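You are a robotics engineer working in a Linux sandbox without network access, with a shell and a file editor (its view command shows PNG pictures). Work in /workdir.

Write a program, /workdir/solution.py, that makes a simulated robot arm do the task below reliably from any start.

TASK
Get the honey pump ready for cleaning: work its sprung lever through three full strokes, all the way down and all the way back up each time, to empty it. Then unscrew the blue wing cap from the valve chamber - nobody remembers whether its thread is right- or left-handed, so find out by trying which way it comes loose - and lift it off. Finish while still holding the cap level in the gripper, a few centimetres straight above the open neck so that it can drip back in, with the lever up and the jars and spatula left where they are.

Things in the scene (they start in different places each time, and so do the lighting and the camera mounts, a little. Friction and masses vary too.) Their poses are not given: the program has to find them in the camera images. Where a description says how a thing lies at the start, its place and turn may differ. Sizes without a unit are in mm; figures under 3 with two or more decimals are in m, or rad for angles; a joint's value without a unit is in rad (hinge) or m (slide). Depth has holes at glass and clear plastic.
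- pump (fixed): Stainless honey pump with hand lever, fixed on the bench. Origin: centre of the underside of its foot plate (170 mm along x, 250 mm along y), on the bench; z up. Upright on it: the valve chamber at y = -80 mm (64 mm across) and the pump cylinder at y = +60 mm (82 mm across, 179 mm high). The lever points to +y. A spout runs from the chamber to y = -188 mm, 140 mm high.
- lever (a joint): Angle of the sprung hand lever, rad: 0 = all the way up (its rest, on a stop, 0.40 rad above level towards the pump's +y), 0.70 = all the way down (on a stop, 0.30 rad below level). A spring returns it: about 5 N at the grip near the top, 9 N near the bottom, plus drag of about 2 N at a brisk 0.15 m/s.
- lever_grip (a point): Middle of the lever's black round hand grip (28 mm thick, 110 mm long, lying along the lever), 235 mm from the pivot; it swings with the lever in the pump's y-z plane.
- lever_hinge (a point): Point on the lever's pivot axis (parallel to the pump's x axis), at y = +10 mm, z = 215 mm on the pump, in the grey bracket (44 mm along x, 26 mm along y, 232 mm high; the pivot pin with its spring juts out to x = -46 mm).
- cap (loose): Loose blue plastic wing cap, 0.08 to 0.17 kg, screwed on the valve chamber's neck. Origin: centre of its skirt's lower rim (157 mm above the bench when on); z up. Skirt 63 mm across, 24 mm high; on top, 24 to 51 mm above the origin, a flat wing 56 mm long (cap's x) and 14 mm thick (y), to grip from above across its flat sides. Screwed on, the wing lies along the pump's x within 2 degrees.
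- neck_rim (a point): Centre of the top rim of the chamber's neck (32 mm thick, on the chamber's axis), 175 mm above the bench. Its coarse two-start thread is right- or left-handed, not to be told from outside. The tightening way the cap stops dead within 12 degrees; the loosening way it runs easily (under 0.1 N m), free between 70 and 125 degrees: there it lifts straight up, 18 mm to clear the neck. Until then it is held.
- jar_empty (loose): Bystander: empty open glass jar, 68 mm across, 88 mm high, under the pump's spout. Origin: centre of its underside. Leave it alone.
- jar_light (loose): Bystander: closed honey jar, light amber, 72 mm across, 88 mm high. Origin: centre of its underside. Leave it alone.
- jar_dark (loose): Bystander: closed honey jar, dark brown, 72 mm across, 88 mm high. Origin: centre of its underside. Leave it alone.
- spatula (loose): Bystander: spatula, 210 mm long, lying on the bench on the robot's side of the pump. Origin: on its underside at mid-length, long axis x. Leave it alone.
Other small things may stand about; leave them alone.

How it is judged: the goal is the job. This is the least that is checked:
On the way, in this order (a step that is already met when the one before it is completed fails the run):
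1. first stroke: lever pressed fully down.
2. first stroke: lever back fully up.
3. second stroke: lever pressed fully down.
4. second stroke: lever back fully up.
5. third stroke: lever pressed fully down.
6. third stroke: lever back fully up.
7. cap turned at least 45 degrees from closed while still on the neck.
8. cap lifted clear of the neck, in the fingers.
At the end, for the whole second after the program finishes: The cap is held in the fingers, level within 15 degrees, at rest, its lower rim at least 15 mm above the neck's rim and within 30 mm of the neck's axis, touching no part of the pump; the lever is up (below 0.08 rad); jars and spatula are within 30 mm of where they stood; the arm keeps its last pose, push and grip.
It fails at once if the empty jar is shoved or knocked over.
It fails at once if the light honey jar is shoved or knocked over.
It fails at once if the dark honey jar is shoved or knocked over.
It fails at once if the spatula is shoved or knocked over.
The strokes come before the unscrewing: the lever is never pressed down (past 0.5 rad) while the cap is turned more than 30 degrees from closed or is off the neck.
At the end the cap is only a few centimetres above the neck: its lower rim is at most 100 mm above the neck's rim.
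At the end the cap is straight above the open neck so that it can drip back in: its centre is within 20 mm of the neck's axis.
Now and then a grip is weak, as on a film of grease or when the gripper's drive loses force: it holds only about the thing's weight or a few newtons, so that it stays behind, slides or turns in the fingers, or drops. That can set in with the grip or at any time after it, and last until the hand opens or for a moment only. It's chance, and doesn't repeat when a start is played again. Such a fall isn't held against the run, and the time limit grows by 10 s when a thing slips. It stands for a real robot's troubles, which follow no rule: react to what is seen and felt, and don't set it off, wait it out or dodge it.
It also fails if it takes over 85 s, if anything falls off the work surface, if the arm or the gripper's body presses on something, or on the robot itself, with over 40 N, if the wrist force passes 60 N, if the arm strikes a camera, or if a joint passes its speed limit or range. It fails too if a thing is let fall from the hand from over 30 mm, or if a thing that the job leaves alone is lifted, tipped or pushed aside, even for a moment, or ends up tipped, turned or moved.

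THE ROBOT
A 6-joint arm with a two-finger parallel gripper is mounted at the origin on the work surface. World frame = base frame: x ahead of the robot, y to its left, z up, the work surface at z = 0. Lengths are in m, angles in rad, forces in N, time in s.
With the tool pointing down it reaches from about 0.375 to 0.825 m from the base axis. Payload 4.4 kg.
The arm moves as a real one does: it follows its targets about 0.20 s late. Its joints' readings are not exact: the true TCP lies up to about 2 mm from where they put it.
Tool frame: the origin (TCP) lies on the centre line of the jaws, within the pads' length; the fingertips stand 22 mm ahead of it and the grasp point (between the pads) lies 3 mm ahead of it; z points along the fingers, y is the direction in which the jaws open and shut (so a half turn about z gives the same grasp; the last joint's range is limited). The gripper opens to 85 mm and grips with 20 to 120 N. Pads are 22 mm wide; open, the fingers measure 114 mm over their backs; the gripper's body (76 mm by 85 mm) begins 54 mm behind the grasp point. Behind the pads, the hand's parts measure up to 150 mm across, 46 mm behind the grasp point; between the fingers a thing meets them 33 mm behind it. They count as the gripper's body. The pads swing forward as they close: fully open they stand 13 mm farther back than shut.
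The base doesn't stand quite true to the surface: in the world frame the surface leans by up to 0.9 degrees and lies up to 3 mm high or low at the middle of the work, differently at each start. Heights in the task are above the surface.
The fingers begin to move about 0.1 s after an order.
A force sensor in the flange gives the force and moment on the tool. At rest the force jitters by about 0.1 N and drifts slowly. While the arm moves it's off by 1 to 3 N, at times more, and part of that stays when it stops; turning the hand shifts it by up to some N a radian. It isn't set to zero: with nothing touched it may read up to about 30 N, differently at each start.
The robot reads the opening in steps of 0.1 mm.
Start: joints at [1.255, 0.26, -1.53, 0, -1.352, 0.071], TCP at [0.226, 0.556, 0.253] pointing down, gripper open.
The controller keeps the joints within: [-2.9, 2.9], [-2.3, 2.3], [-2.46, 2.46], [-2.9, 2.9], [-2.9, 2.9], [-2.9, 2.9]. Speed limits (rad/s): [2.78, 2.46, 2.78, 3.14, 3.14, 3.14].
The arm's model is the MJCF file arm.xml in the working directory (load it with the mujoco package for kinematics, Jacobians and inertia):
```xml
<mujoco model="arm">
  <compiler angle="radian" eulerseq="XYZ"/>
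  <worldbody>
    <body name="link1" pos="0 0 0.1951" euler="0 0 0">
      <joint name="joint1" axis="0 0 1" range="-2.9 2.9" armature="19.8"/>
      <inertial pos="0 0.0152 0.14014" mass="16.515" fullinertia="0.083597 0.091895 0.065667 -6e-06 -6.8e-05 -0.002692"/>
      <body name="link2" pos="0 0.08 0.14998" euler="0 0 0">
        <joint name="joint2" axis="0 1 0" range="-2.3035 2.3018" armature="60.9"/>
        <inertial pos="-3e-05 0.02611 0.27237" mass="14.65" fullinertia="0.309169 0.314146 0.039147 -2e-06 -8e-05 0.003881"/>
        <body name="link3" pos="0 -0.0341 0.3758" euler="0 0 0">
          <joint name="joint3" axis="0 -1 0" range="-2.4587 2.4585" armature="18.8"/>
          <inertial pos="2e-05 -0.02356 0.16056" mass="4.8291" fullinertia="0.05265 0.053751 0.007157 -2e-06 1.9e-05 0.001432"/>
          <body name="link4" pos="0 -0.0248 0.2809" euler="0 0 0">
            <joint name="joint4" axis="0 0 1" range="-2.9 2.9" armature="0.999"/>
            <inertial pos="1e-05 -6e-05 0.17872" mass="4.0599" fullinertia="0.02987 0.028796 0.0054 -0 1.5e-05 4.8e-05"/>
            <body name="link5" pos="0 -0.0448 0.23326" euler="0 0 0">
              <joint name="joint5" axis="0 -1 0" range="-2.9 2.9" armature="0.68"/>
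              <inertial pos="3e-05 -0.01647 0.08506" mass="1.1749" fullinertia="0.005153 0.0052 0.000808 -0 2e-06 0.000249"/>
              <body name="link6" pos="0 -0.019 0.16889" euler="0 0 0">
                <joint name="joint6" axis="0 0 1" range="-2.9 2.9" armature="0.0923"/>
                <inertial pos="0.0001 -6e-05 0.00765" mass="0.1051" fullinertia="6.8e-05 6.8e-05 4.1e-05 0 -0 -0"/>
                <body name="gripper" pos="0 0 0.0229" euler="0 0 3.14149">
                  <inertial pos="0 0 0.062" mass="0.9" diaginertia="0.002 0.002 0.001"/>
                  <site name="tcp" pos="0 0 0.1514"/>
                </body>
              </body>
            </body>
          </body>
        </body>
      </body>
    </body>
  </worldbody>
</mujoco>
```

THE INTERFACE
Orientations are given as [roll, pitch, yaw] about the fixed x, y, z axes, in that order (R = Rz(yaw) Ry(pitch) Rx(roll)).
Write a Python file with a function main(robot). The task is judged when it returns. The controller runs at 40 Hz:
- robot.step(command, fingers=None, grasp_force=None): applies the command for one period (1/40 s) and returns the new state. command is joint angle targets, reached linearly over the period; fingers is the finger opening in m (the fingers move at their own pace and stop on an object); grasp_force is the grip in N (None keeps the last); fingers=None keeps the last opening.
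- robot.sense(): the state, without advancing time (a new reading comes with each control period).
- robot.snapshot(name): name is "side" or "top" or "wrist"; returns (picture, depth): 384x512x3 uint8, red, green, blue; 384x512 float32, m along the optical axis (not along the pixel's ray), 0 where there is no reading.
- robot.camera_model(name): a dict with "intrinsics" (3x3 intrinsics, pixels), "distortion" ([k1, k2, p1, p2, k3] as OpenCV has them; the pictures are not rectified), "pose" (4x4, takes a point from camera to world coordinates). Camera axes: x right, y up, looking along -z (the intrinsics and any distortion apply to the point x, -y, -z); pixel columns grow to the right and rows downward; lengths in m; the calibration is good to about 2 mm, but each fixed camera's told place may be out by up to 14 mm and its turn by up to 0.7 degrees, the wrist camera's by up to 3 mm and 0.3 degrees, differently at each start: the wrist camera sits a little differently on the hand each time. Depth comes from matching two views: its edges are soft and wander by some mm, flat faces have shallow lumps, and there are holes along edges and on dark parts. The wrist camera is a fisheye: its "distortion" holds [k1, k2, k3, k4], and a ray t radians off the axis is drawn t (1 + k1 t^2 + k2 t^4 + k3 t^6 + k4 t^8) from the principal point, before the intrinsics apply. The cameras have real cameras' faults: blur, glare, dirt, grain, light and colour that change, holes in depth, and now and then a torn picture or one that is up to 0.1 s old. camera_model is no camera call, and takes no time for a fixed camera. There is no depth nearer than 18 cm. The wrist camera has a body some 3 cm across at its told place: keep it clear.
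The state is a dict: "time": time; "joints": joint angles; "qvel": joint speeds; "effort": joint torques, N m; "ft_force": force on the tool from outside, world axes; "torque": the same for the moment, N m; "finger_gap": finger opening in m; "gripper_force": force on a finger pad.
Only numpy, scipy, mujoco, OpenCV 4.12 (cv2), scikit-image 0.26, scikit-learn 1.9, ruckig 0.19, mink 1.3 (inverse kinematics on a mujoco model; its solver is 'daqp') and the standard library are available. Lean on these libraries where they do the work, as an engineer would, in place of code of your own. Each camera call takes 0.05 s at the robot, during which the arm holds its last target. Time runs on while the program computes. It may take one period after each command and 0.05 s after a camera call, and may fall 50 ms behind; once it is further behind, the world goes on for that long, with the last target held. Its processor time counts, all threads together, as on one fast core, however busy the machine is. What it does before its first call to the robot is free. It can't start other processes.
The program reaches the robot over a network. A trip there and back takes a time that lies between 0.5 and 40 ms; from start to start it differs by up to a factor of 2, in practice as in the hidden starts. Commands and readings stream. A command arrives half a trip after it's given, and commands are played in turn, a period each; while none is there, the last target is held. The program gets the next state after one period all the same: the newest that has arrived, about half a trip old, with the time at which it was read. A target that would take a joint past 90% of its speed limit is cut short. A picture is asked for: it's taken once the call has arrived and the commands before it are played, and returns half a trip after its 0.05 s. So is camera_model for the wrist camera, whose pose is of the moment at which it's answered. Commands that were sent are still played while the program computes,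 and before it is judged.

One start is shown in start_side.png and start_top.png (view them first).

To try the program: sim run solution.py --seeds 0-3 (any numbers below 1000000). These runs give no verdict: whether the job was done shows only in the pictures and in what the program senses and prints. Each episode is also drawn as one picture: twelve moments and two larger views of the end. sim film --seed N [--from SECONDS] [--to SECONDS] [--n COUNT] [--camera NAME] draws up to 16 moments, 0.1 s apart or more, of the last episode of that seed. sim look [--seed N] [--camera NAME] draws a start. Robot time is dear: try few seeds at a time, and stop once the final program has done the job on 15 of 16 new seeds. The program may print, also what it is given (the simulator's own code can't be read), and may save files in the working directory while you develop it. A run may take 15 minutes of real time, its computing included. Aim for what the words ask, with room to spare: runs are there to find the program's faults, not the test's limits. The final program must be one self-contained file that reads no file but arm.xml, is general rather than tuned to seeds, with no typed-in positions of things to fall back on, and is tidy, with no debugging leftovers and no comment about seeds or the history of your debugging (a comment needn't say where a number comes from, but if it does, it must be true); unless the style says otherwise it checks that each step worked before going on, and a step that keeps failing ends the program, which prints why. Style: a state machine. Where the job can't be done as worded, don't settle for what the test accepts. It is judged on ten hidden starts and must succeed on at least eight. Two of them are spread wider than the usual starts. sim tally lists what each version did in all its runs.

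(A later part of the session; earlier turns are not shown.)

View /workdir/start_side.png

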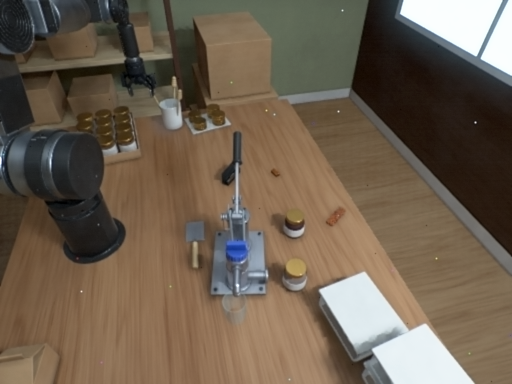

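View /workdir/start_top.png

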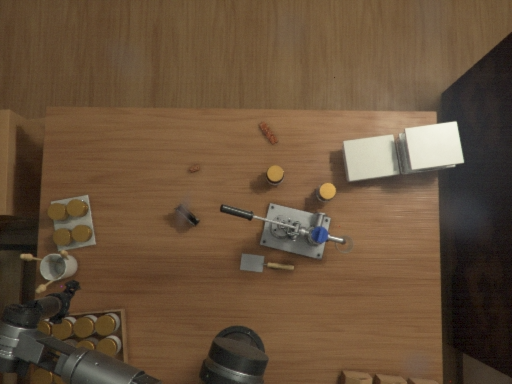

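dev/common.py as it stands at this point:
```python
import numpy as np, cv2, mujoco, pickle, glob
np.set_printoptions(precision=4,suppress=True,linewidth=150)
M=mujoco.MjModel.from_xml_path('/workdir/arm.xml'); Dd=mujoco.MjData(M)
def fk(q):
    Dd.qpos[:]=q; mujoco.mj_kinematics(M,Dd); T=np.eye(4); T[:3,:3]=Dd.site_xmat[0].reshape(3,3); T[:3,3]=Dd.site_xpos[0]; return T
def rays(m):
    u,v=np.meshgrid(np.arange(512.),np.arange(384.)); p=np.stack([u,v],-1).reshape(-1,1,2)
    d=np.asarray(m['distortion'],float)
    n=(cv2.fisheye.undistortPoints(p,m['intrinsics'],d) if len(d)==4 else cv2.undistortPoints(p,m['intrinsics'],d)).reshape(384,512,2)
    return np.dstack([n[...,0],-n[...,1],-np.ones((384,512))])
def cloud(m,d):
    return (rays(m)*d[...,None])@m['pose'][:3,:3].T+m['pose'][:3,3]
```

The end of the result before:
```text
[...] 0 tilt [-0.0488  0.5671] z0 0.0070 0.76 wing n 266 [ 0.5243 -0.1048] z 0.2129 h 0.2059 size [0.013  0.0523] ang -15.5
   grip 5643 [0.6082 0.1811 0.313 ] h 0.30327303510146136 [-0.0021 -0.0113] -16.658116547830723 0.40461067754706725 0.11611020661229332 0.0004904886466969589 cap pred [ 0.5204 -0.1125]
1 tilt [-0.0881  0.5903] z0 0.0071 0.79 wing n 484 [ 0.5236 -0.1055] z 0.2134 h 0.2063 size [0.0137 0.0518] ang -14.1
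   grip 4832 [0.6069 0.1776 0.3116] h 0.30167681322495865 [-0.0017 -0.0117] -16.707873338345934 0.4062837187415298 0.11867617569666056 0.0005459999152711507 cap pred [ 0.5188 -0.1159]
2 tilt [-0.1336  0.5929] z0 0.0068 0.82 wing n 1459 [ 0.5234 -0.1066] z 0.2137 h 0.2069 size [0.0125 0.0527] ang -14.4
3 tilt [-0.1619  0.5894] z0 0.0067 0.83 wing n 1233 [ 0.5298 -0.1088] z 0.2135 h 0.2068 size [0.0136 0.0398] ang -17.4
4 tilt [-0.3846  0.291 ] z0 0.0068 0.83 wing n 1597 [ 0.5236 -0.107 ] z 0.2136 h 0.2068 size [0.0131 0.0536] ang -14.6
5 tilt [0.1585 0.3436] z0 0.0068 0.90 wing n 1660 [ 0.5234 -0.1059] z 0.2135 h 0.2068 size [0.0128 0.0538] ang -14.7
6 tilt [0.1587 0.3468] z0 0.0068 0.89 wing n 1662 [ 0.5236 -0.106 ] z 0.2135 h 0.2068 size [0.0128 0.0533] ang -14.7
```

```bash
cd /workdir; cat > dev/exp2.py <<'E'
"""Honey pump: three full lever strokes, then unscrew the wing cap and hold it above the neck."""
from collections import deque

import cv2
import mink
import mujoco
import numpy as np
import ruckig
from scipy import ndimage
from scipy.optimize import least_squares
from scipy.spatial.transform import Rotation

DT = 1 / 40
FINGERTIP = 0.022
CAP_AXIS = np.array([0.0, -0.080])
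SKIRT_TOP, WING_TOP = 0.181, 0.208
WING_LENGTH, WING_THICKNESS = 0.056, 0.014
HINGE = np.array([0.0, 0.010, 0.215])
LEVER_LENGTH, LEVER_REST, LEVER_TRAVEL, GRIP_RADIUS = 0.235, 0.40, 0.70, 0.014
TRAVEL_HEIGHT = 0.42
X, Y, Z, YAW = 0, 1, 2, 5

class Failed(Exception):
    pass

def down(x, y, z, yaw):
    return np.array([x, y, z, np.pi, 0.0, yaw])

def to_matrix(pose):
    matrix = np.eye(4)
    matrix[:3, :3] = Rotation.from_euler("xyz", pose[3:]).as_matrix()
    matrix[:3, 3] = pose[:3]
    return matrix

def wrap(angle, period=2 * np.pi):
    return (angle + period / 2) % period - period / 2

def to_pose(matrix, near):
    angles = Rotation.from_matrix(matrix[:3, :3]).as_euler("xyz")
    return np.r_[matrix[:3, 3], near[3:] + wrap(angles - near[3:])]

def profile(start, goal, speed, acceleration):
    n = len(start)
    request = ruckig.InputParameter(n)
    request.current_position, request.target_position = list(start), list(goal)
    request.max_velocity, request.max_acceleration = list(speed), list(acceleration)
    request.max_jerk = [6 * a for a in acceleration]
    request.synchronization = ruckig.Synchronization.Phase
    path = ruckig.Trajectory(n)
    ruckig.Ruckig(n).calculate(request, path)
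    for k in range(1, int(path.duration / DT) + 2):
        yield np.array(path.at_time(min(k * DT, path.duration))[0])

class Arm:
    def __init__(self, robot):
        self.robot = robot
        model = mujoco.MjModel.from_xml_path("arm.xml")
        self.kinematics = mink.Configuration(model)
        self.task = mink.FrameTask("tcp", "site", position_cost=1.0, orientation_cost=0.3)
        self.limits = [mink.ConfigurationLimit(model, min_distance_from_limits=0.03)]
        self.frame = np.eye(4)
        self.state = robot.sense()
        self.joints = np.array(self.state["joints"])
        self.pose = down(0, 0, 0, 0)
        self.pose = self.measured()
        self.wrenches = deque(maxlen=12)
        self.zero = np.zeros(6)
        self.fingers = self.grip_force = None

    def set_frame(self, frame):
        self.pose = to_pose(np.linalg.inv(frame) @ self.frame @ to_matrix(self.pose), self.pose)
        self.frame = frame

    def measured(self):
        self.kinematics.update(np.array(self.state["joints"]))
        tool = self.kinematics.get_transform_frame_to_world("tcp", "site").as_matrix()
        return to_pose(np.linalg.inv(self.frame) @ tool, self.pose)

    def step(self, pose):
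        self.task.set_target(mink.SE3.from_matrix(self.frame @ to_matrix(pose)))
        self.kinematics.update(self.joints)
        for _ in range(2):
            change = mink.solve_ik(self.kinematics, [self.task], 1.0, "daqp", 1e-6, limits=self.limits)
            self.kinematics.integrate_inplace(change, 1.0)
        self.pose, self.joints = np.array(pose), self.kinematics.q.copy()
        self.state = self.robot.step(self.joints, self.fingers, self.grip_force)
        rotation = self.frame[:3, :3]
        self.wrenches.append(np.r_[self.state["ft_force"] @ rotation, self.state["torque"] @ rotation])
        HOOK(self)

    def wrench(self, samples=3):
        return np.mean(list(self.wrenches)[-samples:], axis=0) - self.zero

    def tare(self):
        self.zero = self.zero + self.wrench(6)

    def hold(self, seconds):
        for _ in range(round(seconds / DT)):
            self.step(self.pose)

    def move(self, goal, speed=0.35):
        for pose in profile(self.pose, goal, [speed] * 3 + [1, 1, 1.8], [1] * 3 + [3, 3, 5]):
            self.step(pose)

RAYS={}
def rays(m,name):
    if name not in RAYS:
        u,v=np.meshgrid(np.arange(512.),np.arange(384.)); p=np.stack([u,v],-1).reshape(-1,1,2)
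        d=np.asarray(m['distortion'],float)
        n=(cv2.fisheye.undistortPoints(p,m['intrinsics'],d) if len(d)==4 else cv2.undistortPoints(p,m['intrinsics'],d)).reshape(384,512,2)
        RAYS[name]=np.dstack([n[...,0],-n[...,1],-np.ones((384,512))])
    return RAYS[name]
def cloud(m,d,name): return (rays(m,name)*d[...,None])@m['pose'][:3,:3].T+m['pose'][:3,3]
LOG=[];TAG=['']; SN=[]
def HOOK(a): LOG.append((TAG[0],a.state['time'],a.pose.copy(),a.measured(),a.wrench(1),a.state['finger_gap'],a.state['gripper_force'],a.joints[5]))
def lever_pose(a):
    e=LEVER_REST-a; u=np.array([0,np.cos(e),np.sin(e)]); n=np.array([0,-np.sin(e),np.cos(e)])
    return down(*(HINGE+LEVER_LENGTH*u+(GRIP_RADIUS+.007*abs(np.sin(e)))*n+[0,0,FINGERTIP]),0)
def main(robot):
    import pickle
    try: run(robot)
    finally: pickle.dump(dict(LOG=LOG,SN=SN),open(f'/workdir/data/d2_{LOG[300][2][0]:.3f}.pkl','wb'))
def run(robot):
    np.set_printoptions(precision=4,suppress=True)
    arm=Arm(robot)
    m=robot.camera_model('top'); im,dp=robot.snapshot('top'); P=cloud(m,dp,'top')
    c=cv2.GaussianBlur(im,(3,3),0).astype(float)
    b=(c[...,2]-np.maximum(c[...,0],c[...,1]))/(c[...,2]+10)
    k=(b>.22)&(dp>0)&(P[...,2]>.12)&(P[...,2]<.26)
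    L,nn=ndimage.label(k); sz=np.bincount(L.ravel())[1:]; k=L==1+sz.argmax()
    cap=np.median(P[k],0)
    r=np.linalg.norm(P[...,:2]-cap[:2],axis=-1)
    g=(dp>0)&(r>.24)&(r<.38)&(P[...,2]-cap[2]>.07)&(P[...,2]-cap[2]<.17)&(np.hypot(P[...,0],P[...,1])>.25)
    gp=np.median(P[g],0); d=gp-cap; yaw=np.arctan2(-d[0],d[1]); ex=np.array([np.cos(yaw),np.sin(yaw)])
    def snap(tag,n='wrist'):
        m=robot.camera_model(n); im,dp=robot.snapshot(n); SN.append((tag,m,im,dp,arm.measured(),arm.frame)); return m,im,dp
    def view():
        arm.hold(.45); m,im,dp=snap('view'); return cloud(m,dp,'wrist')[dp>0]
    arm.move(down(*arm.pose[:2],.42,arm.pose[5]))
    arm.move(down(*(gp[:2]-.04*ex),.42,yaw)); PG=view()
    arm.move(down(*(cap[:2]-.05*ex),.35,yaw)); P=view()
    B=P[(abs(P[:,2])<.03)&(np.hypot(*(P[:,:2]-cap[:2]).T)<.35)][::10]
    A=np.c_[B[:,:2]-cap[:2],np.ones(len(B))]; k=np.ones(len(B),bool)
    for t in (.008,.004,.003,.002): c=np.linalg.lstsq(A[k],B[k,2],rcond=None)[0]; k=abs(A@c-B[:,2])<t
    h=P[:,2]-np.c_[P[:,:2]-cap[:2],np.ones(len(P))]@c
    W=P[(np.hypot(*(P[:,:2]-cap[:2]).T)<.06)&(h>.2)&(h<.216)]
    zt=np.median(W[:,2]); W=W[abs(W[:,2]-zt)<.003]
    mu=W.mean(0); w,v=np.linalg.eigh(np.cov(W[:,:2].T)); L=(W[:,:2]-mu[:2])@v; lo,hi=np.percentile(L,[2,98],axis=0)
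    wing=np.r_[mu[:2]+v@((lo+hi)/2),zt]
    G=PG[(np.hypot(*(PG[:,:2]-gp[:2]).T)<.08)&(PG[:,2]>.275)&(PG[:,2]<.37)]; mu=G.mean(0)
    def res(x):
        d=np.array([-np.sin(x[2])*np.cos(x[3]),np.cos(x[2])*np.cos(x[3]),np.sin(x[3])]); ex=np.array([np.cos(x[2]),np.sin(x[2]),0])
        o=mu+x[0]*ex+[0,0,x[1]]; e=G[::5]-o; res.o=o
        return np.linalg.norm(e-np.outer(e@d,d),axis=1)-.014
    o=least_squares(res,[0,-.012,yaw,.4],loss='soft_l1',f_scale=.001); res(o.x)
    ez=np.r_[-c[:2],1]; ez/=np.linalg.norm(ez); ey=res.o-wing; ey-=ez*(ey@ez); ey/=np.linalg.norm(ey)
    F=np.eye(4); F[:3,:3]=np.c_[np.cross(ey,ez),ey,ez]; F[:3,3]=wing-F[:3,:3]@[0,-.08,.208]
    print(F,(hi-lo)); arm.set_frame(F)
    arm.fingers=0.; arm.grip_force=60
    arm.move(down(0,.12,.40,0)); arm.move(lever_pose(-.1)); arm.hold(.6); arm.tare()
    a=-.1
    for k in range(1):
        TAG[0]='down'
        for (a,) in profile([a],[.63],[.55],[2]): arm.step(lever_pose(a))
        arm.hold(.5); ref=arm.wrench(6)[2]; snap('low')
        TAG[0]='creep'
        while a<.76 and arm.wrench()[2]<ref+5: a+=.035*DT; arm.step(lever_pose(a))
        print('stop',a,ref); arm.hold(.4)
        TAG[0]='up'
        for (a,) in profile([a],[.04],[.55],[2]): arm.step(lever_pose(a))
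        arm.hold(.5)
        for (a,) in profile([a],[-.1],[.2],[2]): arm.step(lever_pose(a))
        arm.hold(.5)
    TAG[0]='tocap'; arm.fingers=.04
    arm.move(down(0,.12,.38,0)); arm.move(down(0,-.08,.30,0)); arm.move(down(0,-.08,.208,0),.12); arm.hold(.5); arm.tare(); snap('open')
    TAG[0]='grip'; arm.fingers=0.; arm.hold(1.); snap('grip')
    def comply(rate,pull):
        w=arm.wrench(); p=arm.pose.copy(); f=w[:3]+[0,0,pull]
        f[:2]-=np.clip(f[:2],-1.5,1.5)
        p[:3]+=np.clip(f*.0004,-.004,.004)*DT; p[5]+=rate*DT; arm.step(p); return w
    for _ in range(20): comply(0,0)
    sg=1; TAG[0]='try'
    while abs(arm.pose[5])<.42:
        w=comply(sg*.25,0)
        if -sg*w[5]>.35:
            print('blocked',sg,arm.pose[5])
            if sg<0: return
            sg=-1
    TAG[0]='turn'
    while abs(arm.pose[5])<2.3 and arm.pose[2]<.222 and abs(arm.joints[5])<2.8:
        w=comply(sg*.3,5)
        if abs(w[5])>.6 or np.linalg.norm(w[:3])>30: print('jam'); break
    TAG[0]='pull'
    for _ in range(60): comply(0,5)
    snap('turned')
    if arm.pose[2]>.218:
        TAG[0]='lift'; p=arm.pose.copy(); p[2]=.26; arm.move(p,.03); arm.hold(.5); snap('lifted'); snap('lifted','side')
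E
sim run dev/exp2.py --seeds 0-1 2>&1 | head -120; ls data
cat > dev/plot.py <<'E'
import numpy as np, cv2
def plot(panels,t,marks=(),W=1600,H=170):
    out=[]
    for name,Y in panels:
        Y=np.array(Y,float).reshape(len(t),-1); im=np.full((H,W,3),255,np.uint8); lo,hi=np.nanmin(Y),np.nanmax(Y); hi=max(hi,lo+1e-6)
        X=lambda x:((x-t[0])/(t[-1]-t[0])*(W-70)+60); YY=lambda y:(H-12-(y-lo)/(hi-lo)*(H-24))
        for s in range(int(t[0])+1,int(t[-1])+1):
            cv2.line(im,(int(X(s)),0),(int(X(s)),H),(235,)*3); cv2.putText(im,str(s),(int(X(s)),H-2),0,.33,(0,0,0))
        for y in np.linspace(lo,hi,5): cv2.line(im,(60,int(YY(y))),(W,int(YY(y))),(225,)*3); cv2.putText(im,f'{y:.3g}',(2,int(YY(y))+4),0,.4,(0,0,0))
        for tm,n in marks:
            cv2.line(im,(int(X(tm)),0),(int(X(tm)),H),(150,)*3)
            if not out: cv2.putText(im,n,(int(X(tm))+2,28),0,.4,(120,0,120))
        for j in range(Y.shape[1]): cv2.polylines(im,[np.c_[X(t),YY(Y[:,j])].astype(np.int32)],False,[(0,0,220),(0,160,0),(220,0,0),(0,0,0)][j%4],1,cv2.LINE_AA)
        cv2.putText(im,name,(64,12),0,.45,(0,0,0)); im[-1]=0; out.append(im)
    return np.vstack(out)
def logplot(L,W=1600,H=150):
    t=np.array([l[1] for l in L]); p=np.array([l[2] for l in L]); m=np.array([l[3] for l in L]); w=np.array([l[4] for l in L])
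    marks=[(t[i],L[i][0]) for i in range(len(L)) if i==0 or L[i][0]!=L[i-1][0]]
    return plot([('z cmd,meas mm',np.c_[p[:,2],m[:,2]]*1e3),('xy mm',(p[:,:2]-np.median(p[:,:2],0))*1e3),('yaw',np.degrees(np.c_[p[:,5],m[:,5]])),('F',w[:,:3]),('M',w[:,3:]),('gap',[min(l[5],.02)*1e3 for l in L]),('gf',[l[6] for l in L])],t,marks,W,H)
E
```

```text
seed 0: ran (28.12 s)
  peaks (forces smoothed over 0.04 s; joint_speed as a share of its limit): {'wrist_N': 37.38, 'joint_speed': 0.32}
  printed:
    [[ 0.959   0.2835  0.0024  0.545 ]
     [-0.2835  0.9589 -0.0103 -0.0276]
     [-0.0052  0.0092  0.9999  0.0064]
     [ 0.      0.      0.      1.    ]] [0.012  0.0499]
    stop 0.7271249999999955 9.083158903334995
    blocked 1 0.2062500000000001
    jam
seed 1: ran (33.47 s)
  peaks (forces smoothed over 0.04 s; joint_speed as a share of its limit): {'wrist_N': 57.24, 'joint_speed': 0.35}
  printed:
    [[ 0.9644 -0.2638  0.0167  0.4259]
     [ 0.2638  0.9646  0.0028  0.0094]
     [-0.0168  0.0017  0.9999  0.0026]
     [ 0.      0.      0.      1.    ]] [0.0149 0.0502]
    stop 0.715749999999996 8.798657457276569
    blocked 1 0.16250000000000006
    jam
seed 0 drawn, picture: /workdir/pics/film_11_0.png
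seed 1 drawn, picture: /workdir/pics/film_11_1.png
2 run
d0_20070368.pkl
d0_20070422.pkl
d0_20070486.pkl
d0_20072007.pkl
d0_20075348.pkl
d0_20075656.pkl
d1_0.440.pkl
d1_0.517.pkl
d1_0.531.pkl
d2_0.000.pkl
m.png
m2.png
```

```bash
cd /workdir; cat > dev/v5.py <<'E'
from common import *
from plot import *
D=pickle.load(open('/workdir/data/d2_0.000.pkl','rb'));L=[l for l in D['LOG'] if l[0]]
A=[l for l in L if l[0] in('down','creep','up')];B=[l for l in L if l[0] not in('down','creep','up','tocap')]
cv2.imwrite('/workdir/data/m.png',np.vstack([logplot(A,H=110),logplot(B)]))
for l in A:
    if l[0]=='creep': print(l[1],l[2][2].round(4),l[3][2].round(4),l[4][:3])
cv2.imwrite('/workdir/data/m2.png',np.hstack([s[2][...,::-1] for s in D['SN'][2:]]))
E
python dev/v5.py | tail -36
```

View /workdir/data/m.png

View /workdir/data/m2.png

```text
11.725 0.1831 0.1836 [ 1.469  -3.1964  8.6575]
11.75 0.1829 0.1834 [ 1.7823 -2.7187  8.426 ]
11.775 0.1827 0.1832 [ 1.5628 -2.8048  8.2112]
11.8 0.1825 0.183 [ 1.2305 -3.0274  8.4619]
11.825 0.1823 0.1828 [ 1.2433 -3.1961  8.6483]
11.85 0.1821 0.1826 [ 1.1634 -3.4926  9.1705]
11.875 0.1819 0.1824 [ 1.3776 -3.3651  8.7995]
11.9 0.1817 0.1822 [ 1.5236 -3.1092  8.9321]
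11.925 0.1815 0.182 [ 1.6622 -3.36    8.9063]
11.95 0.1813 0.1818 [ 1.5616 -3.4102  8.9509]
11.975 0.1812 0.1816 [ 1.5282 -3.4199  9.0719]
12.0 0.181 0.1814 [ 1.7819 -3.69    8.6651]
12.025 0.1808 0.1812 [ 1.829  -3.5888  8.9339]
12.05 0.1806 0.181 [ 1.58   -3.5075  9.1853]
12.075 0.1804 0.1809 [ 1.7695 -3.3188  9.0725]
12.1 0.1802 0.1807 [ 1.7654 -3.2275  8.9674]
12.125 0.18 0.1805 [ 1.861  -3.5392 10.3458]
12.15 0.1798 0.1803 [ 1.4841 -3.503  12.9217]
12.175 0.1796 0.1802 [ 1.058  -3.4709 15.1061]
12.2 0.1794 0.18 [ 0.7096 -3.2617 17.0872]
12.225 0.1794 0.1799 [-0.2539 -3.1376 19.3769]
12.25 0.1794 0.1798 [-0.7355 -3.0387 20.7097]
12.275 0.1794 0.1797 [-1.6074 -3.0099 22.1021]
12.3 0.1794 0.1797 [-2.1127 -2.6915 23.93  ]
12.325 0.1794 0.1796 [-2.5195 -2.9201 24.9083]
12.35 0.1794 0.1795 [-2.9966 -3.0425 26.0233]
12.375 0.1794 0.1795 [-3.5395 -2.8241 26.7828]
12.4 0.1794 0.1794 [-3.7404 -2.9212 27.7035]
12.425 0.1794 0.1794 [-4.04   -2.6855 28.3797]
12.45 0.1794 0.1794 [-4.2197 -2.7917 28.815 ]
12.475 0.1794 0.1794 [-4.4194 -2.6569 29.001 ]
12.5 0.1794 0.1794 [-4.4305 -2.5328 29.0402]
12.525 0.1794 0.1794 [-4.664  -2.7292 29.3372]
12.55 0.1794 0.1793 [-4.696  -2.6704 29.453 ]
12.575 0.1794 0.1793 [-4.7845 -2.5771 29.7321]
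12.6 0.1794 0.1793 [-4.8619 -2.7222 29.7585]
```

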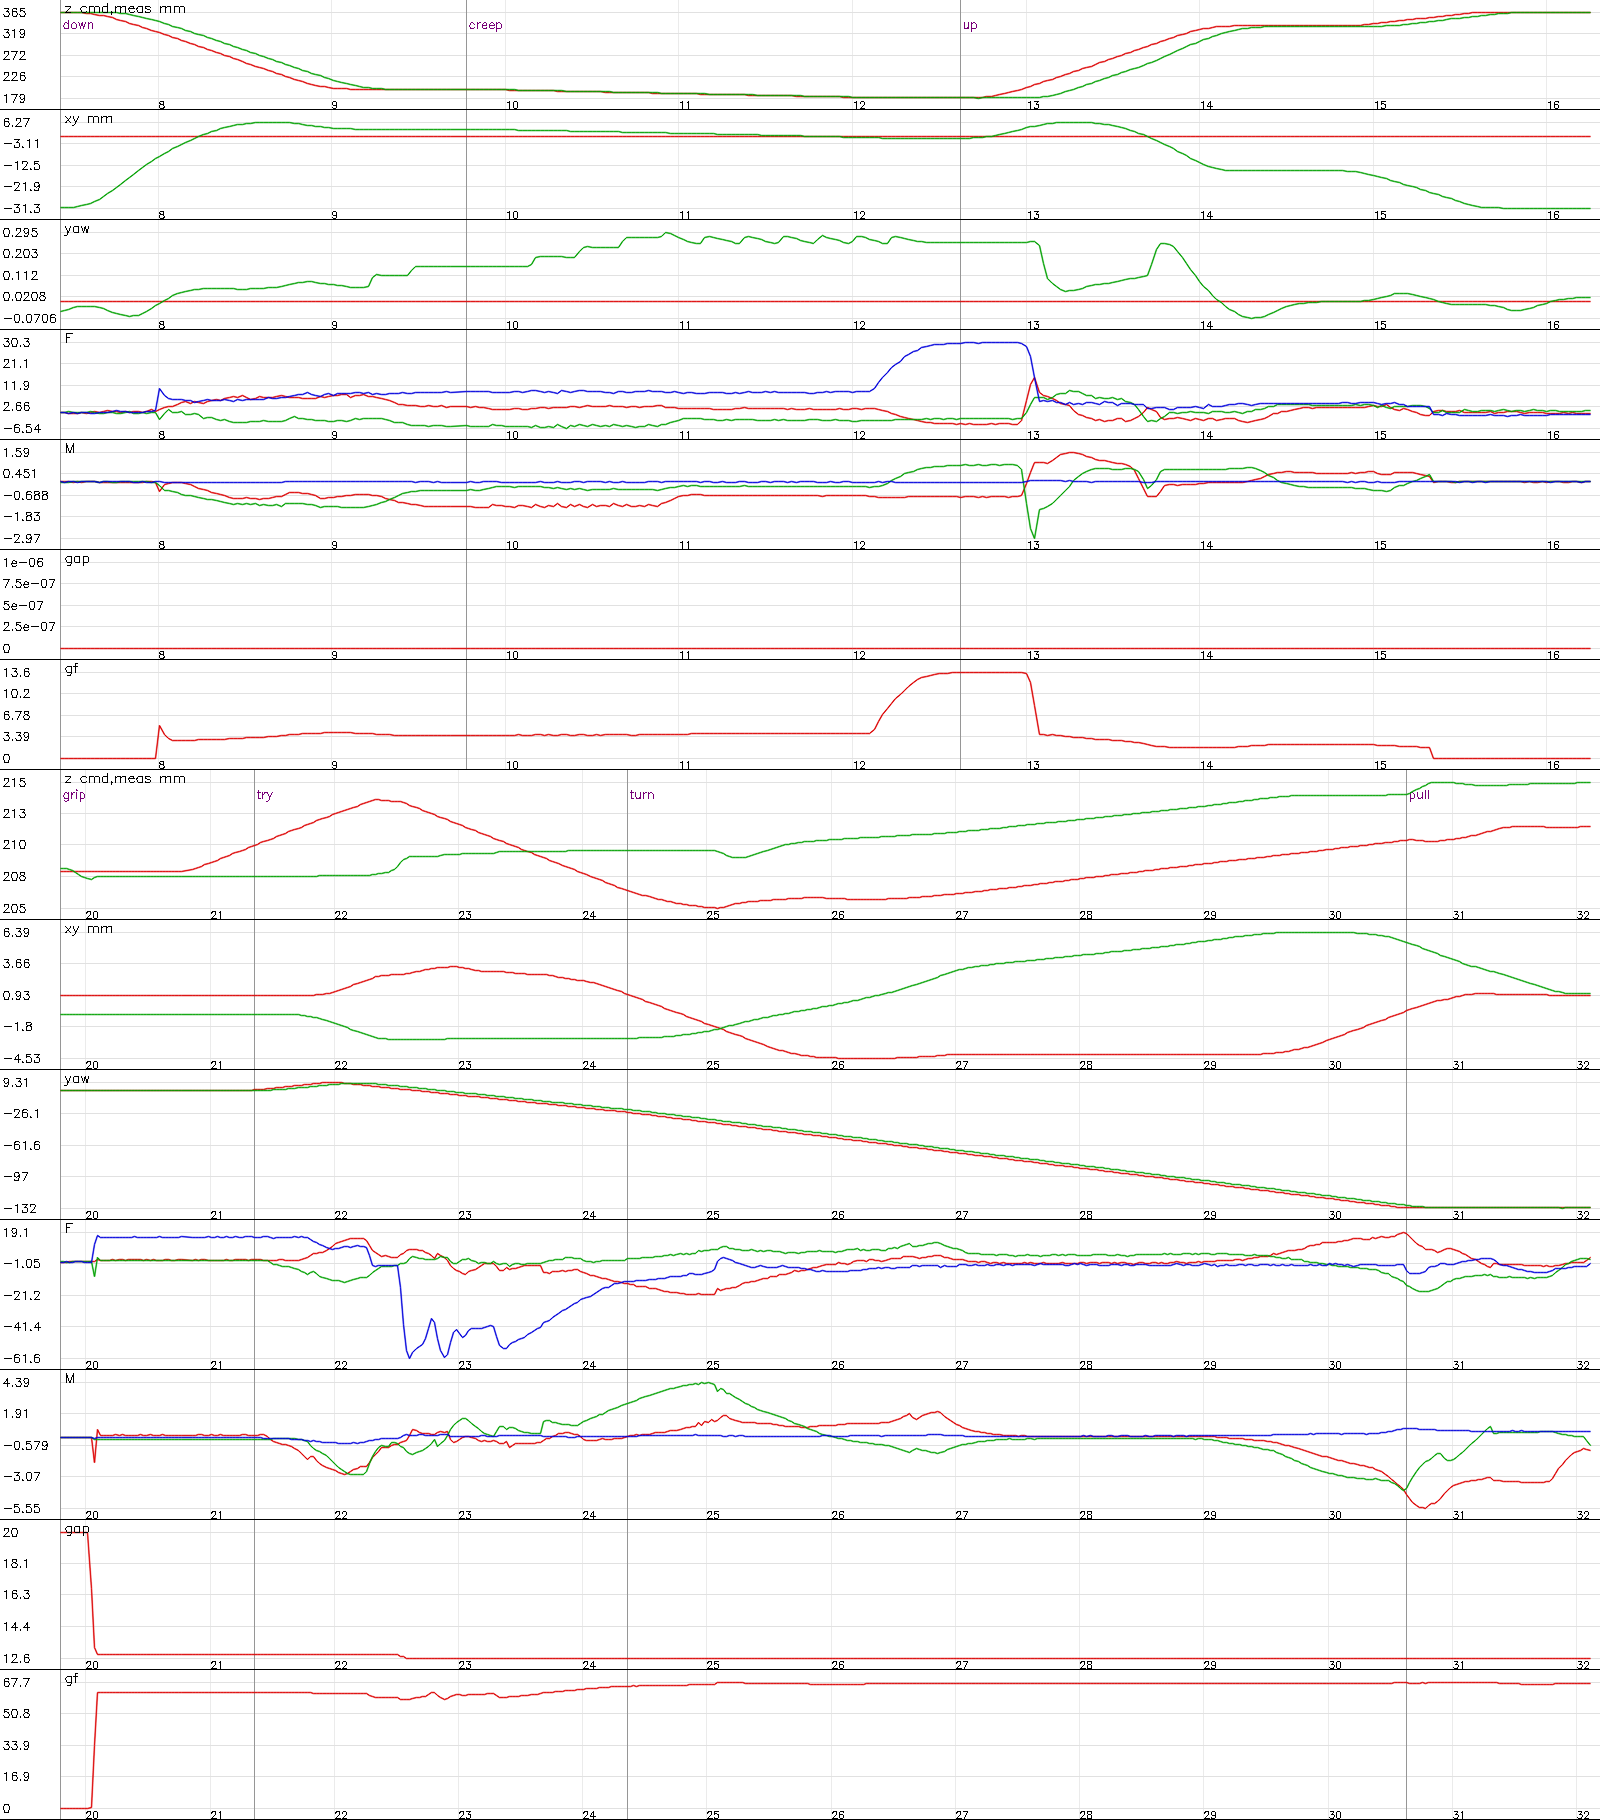

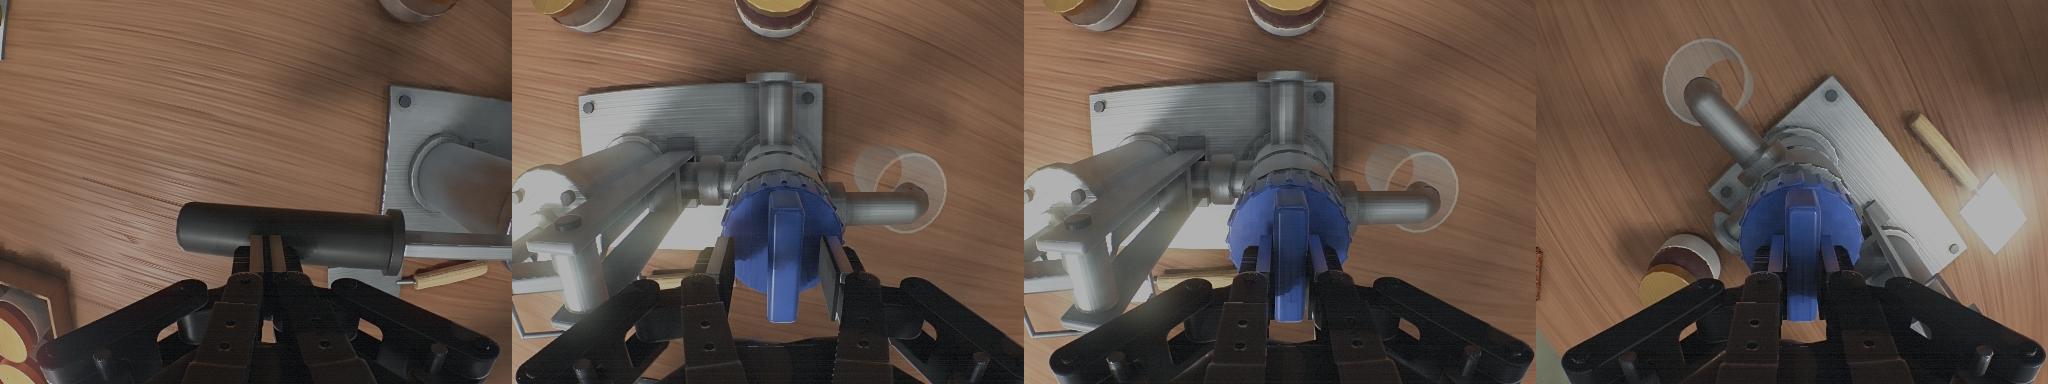

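```bash
cd /workdir; cat > dev/v6.py <<'E'
from common import *
from plot import *
from scipy.spatial.transform import Rotation as Rot
from scipy.optimize import least_squares
D=pickle.load(open('/workdir/data/d2_0.000.pkl','rb'));L=[l for l in D['LOG'] if l[0]]; F=D['SN'][-1][5]
def ik(p,q):
    T=np.eye(4);T[:3,:3]=Rot.from_euler('xyz',p[3:]).as_matrix();T[:3,3]=p[:3];T=F@T
    def r(q):
        A=fk(q);return np.r_[A[:3,3]-T[:3,3],Rot.from_matrix(A[:3,:3]@T[:3,:3].T).as_rotvec()]
    return least_squares(r,q,method='lm').x
q=np.array([.3,0,-1.8,0,-1.3,0]);QC=[];QM=[]
for l in L: q=ik(l[2],q);QC.append(q);QM.append(ik(l[3],q))
QC=np.array(QC);QM=np.array(QM);t=np.array([l[1] for l in L]);w=np.array([l[4] for l in L])
out=[]
for k in (t>19.3,(t>9.3)&(t<13.1)):
    out.append(plot([(f'q{j+1} mrad',(np.c_[QC[k,j],QM[k,j]]-QC[k,j][0])*1e3) for j in range(5)]+[('F',w[k,:3])],t[k],H=150))
cv2.imwrite('/workdir/data/m.png',np.vstack(out)); print(QC[-1])
for f in sorted(glob.glob('/workdir/data/d1_*'))[:1]:
    L=pickle.load(open(f,'rb'))['LOG']; t=np.array([l[2]['time'] for l in L]); qc=np.array([l[1] for l in L]); qm=np.array([l[2]['joints'] for l in L]); ef=np.array([l[2]['effort'] for l in L])
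    G=[]
    for q in qm: Dd.qpos[:]=q; Dd.qvel[:]=0; mujoco.mj_forward(M,Dd); G.append(Dd.qfrc_bias.copy())
    ef=ef-np.array(G); d=np.vstack([qc[:8]*0+qc[0],qc[:-8]])
    cv2.imwrite('/workdir/data/m2.png',plot(sum([[(f'q{j+1} vel',np.gradient(qm[:,j])*40),(f'q{j+1} err(delayed cmd) mrad',np.clip((d-qm)[:,j]*1e3,-12,12)),('effort-g',ef[:,j])] for j in (0,1,2,4)],[]),t,H=130))
E
python dev/v6.py
```

View /workdir/data/m.png

View /workdir/data/m2.png

```text
[-0.0475 -0.0786 -1.9714 -0.0038 -1.2653  1.9942]
```

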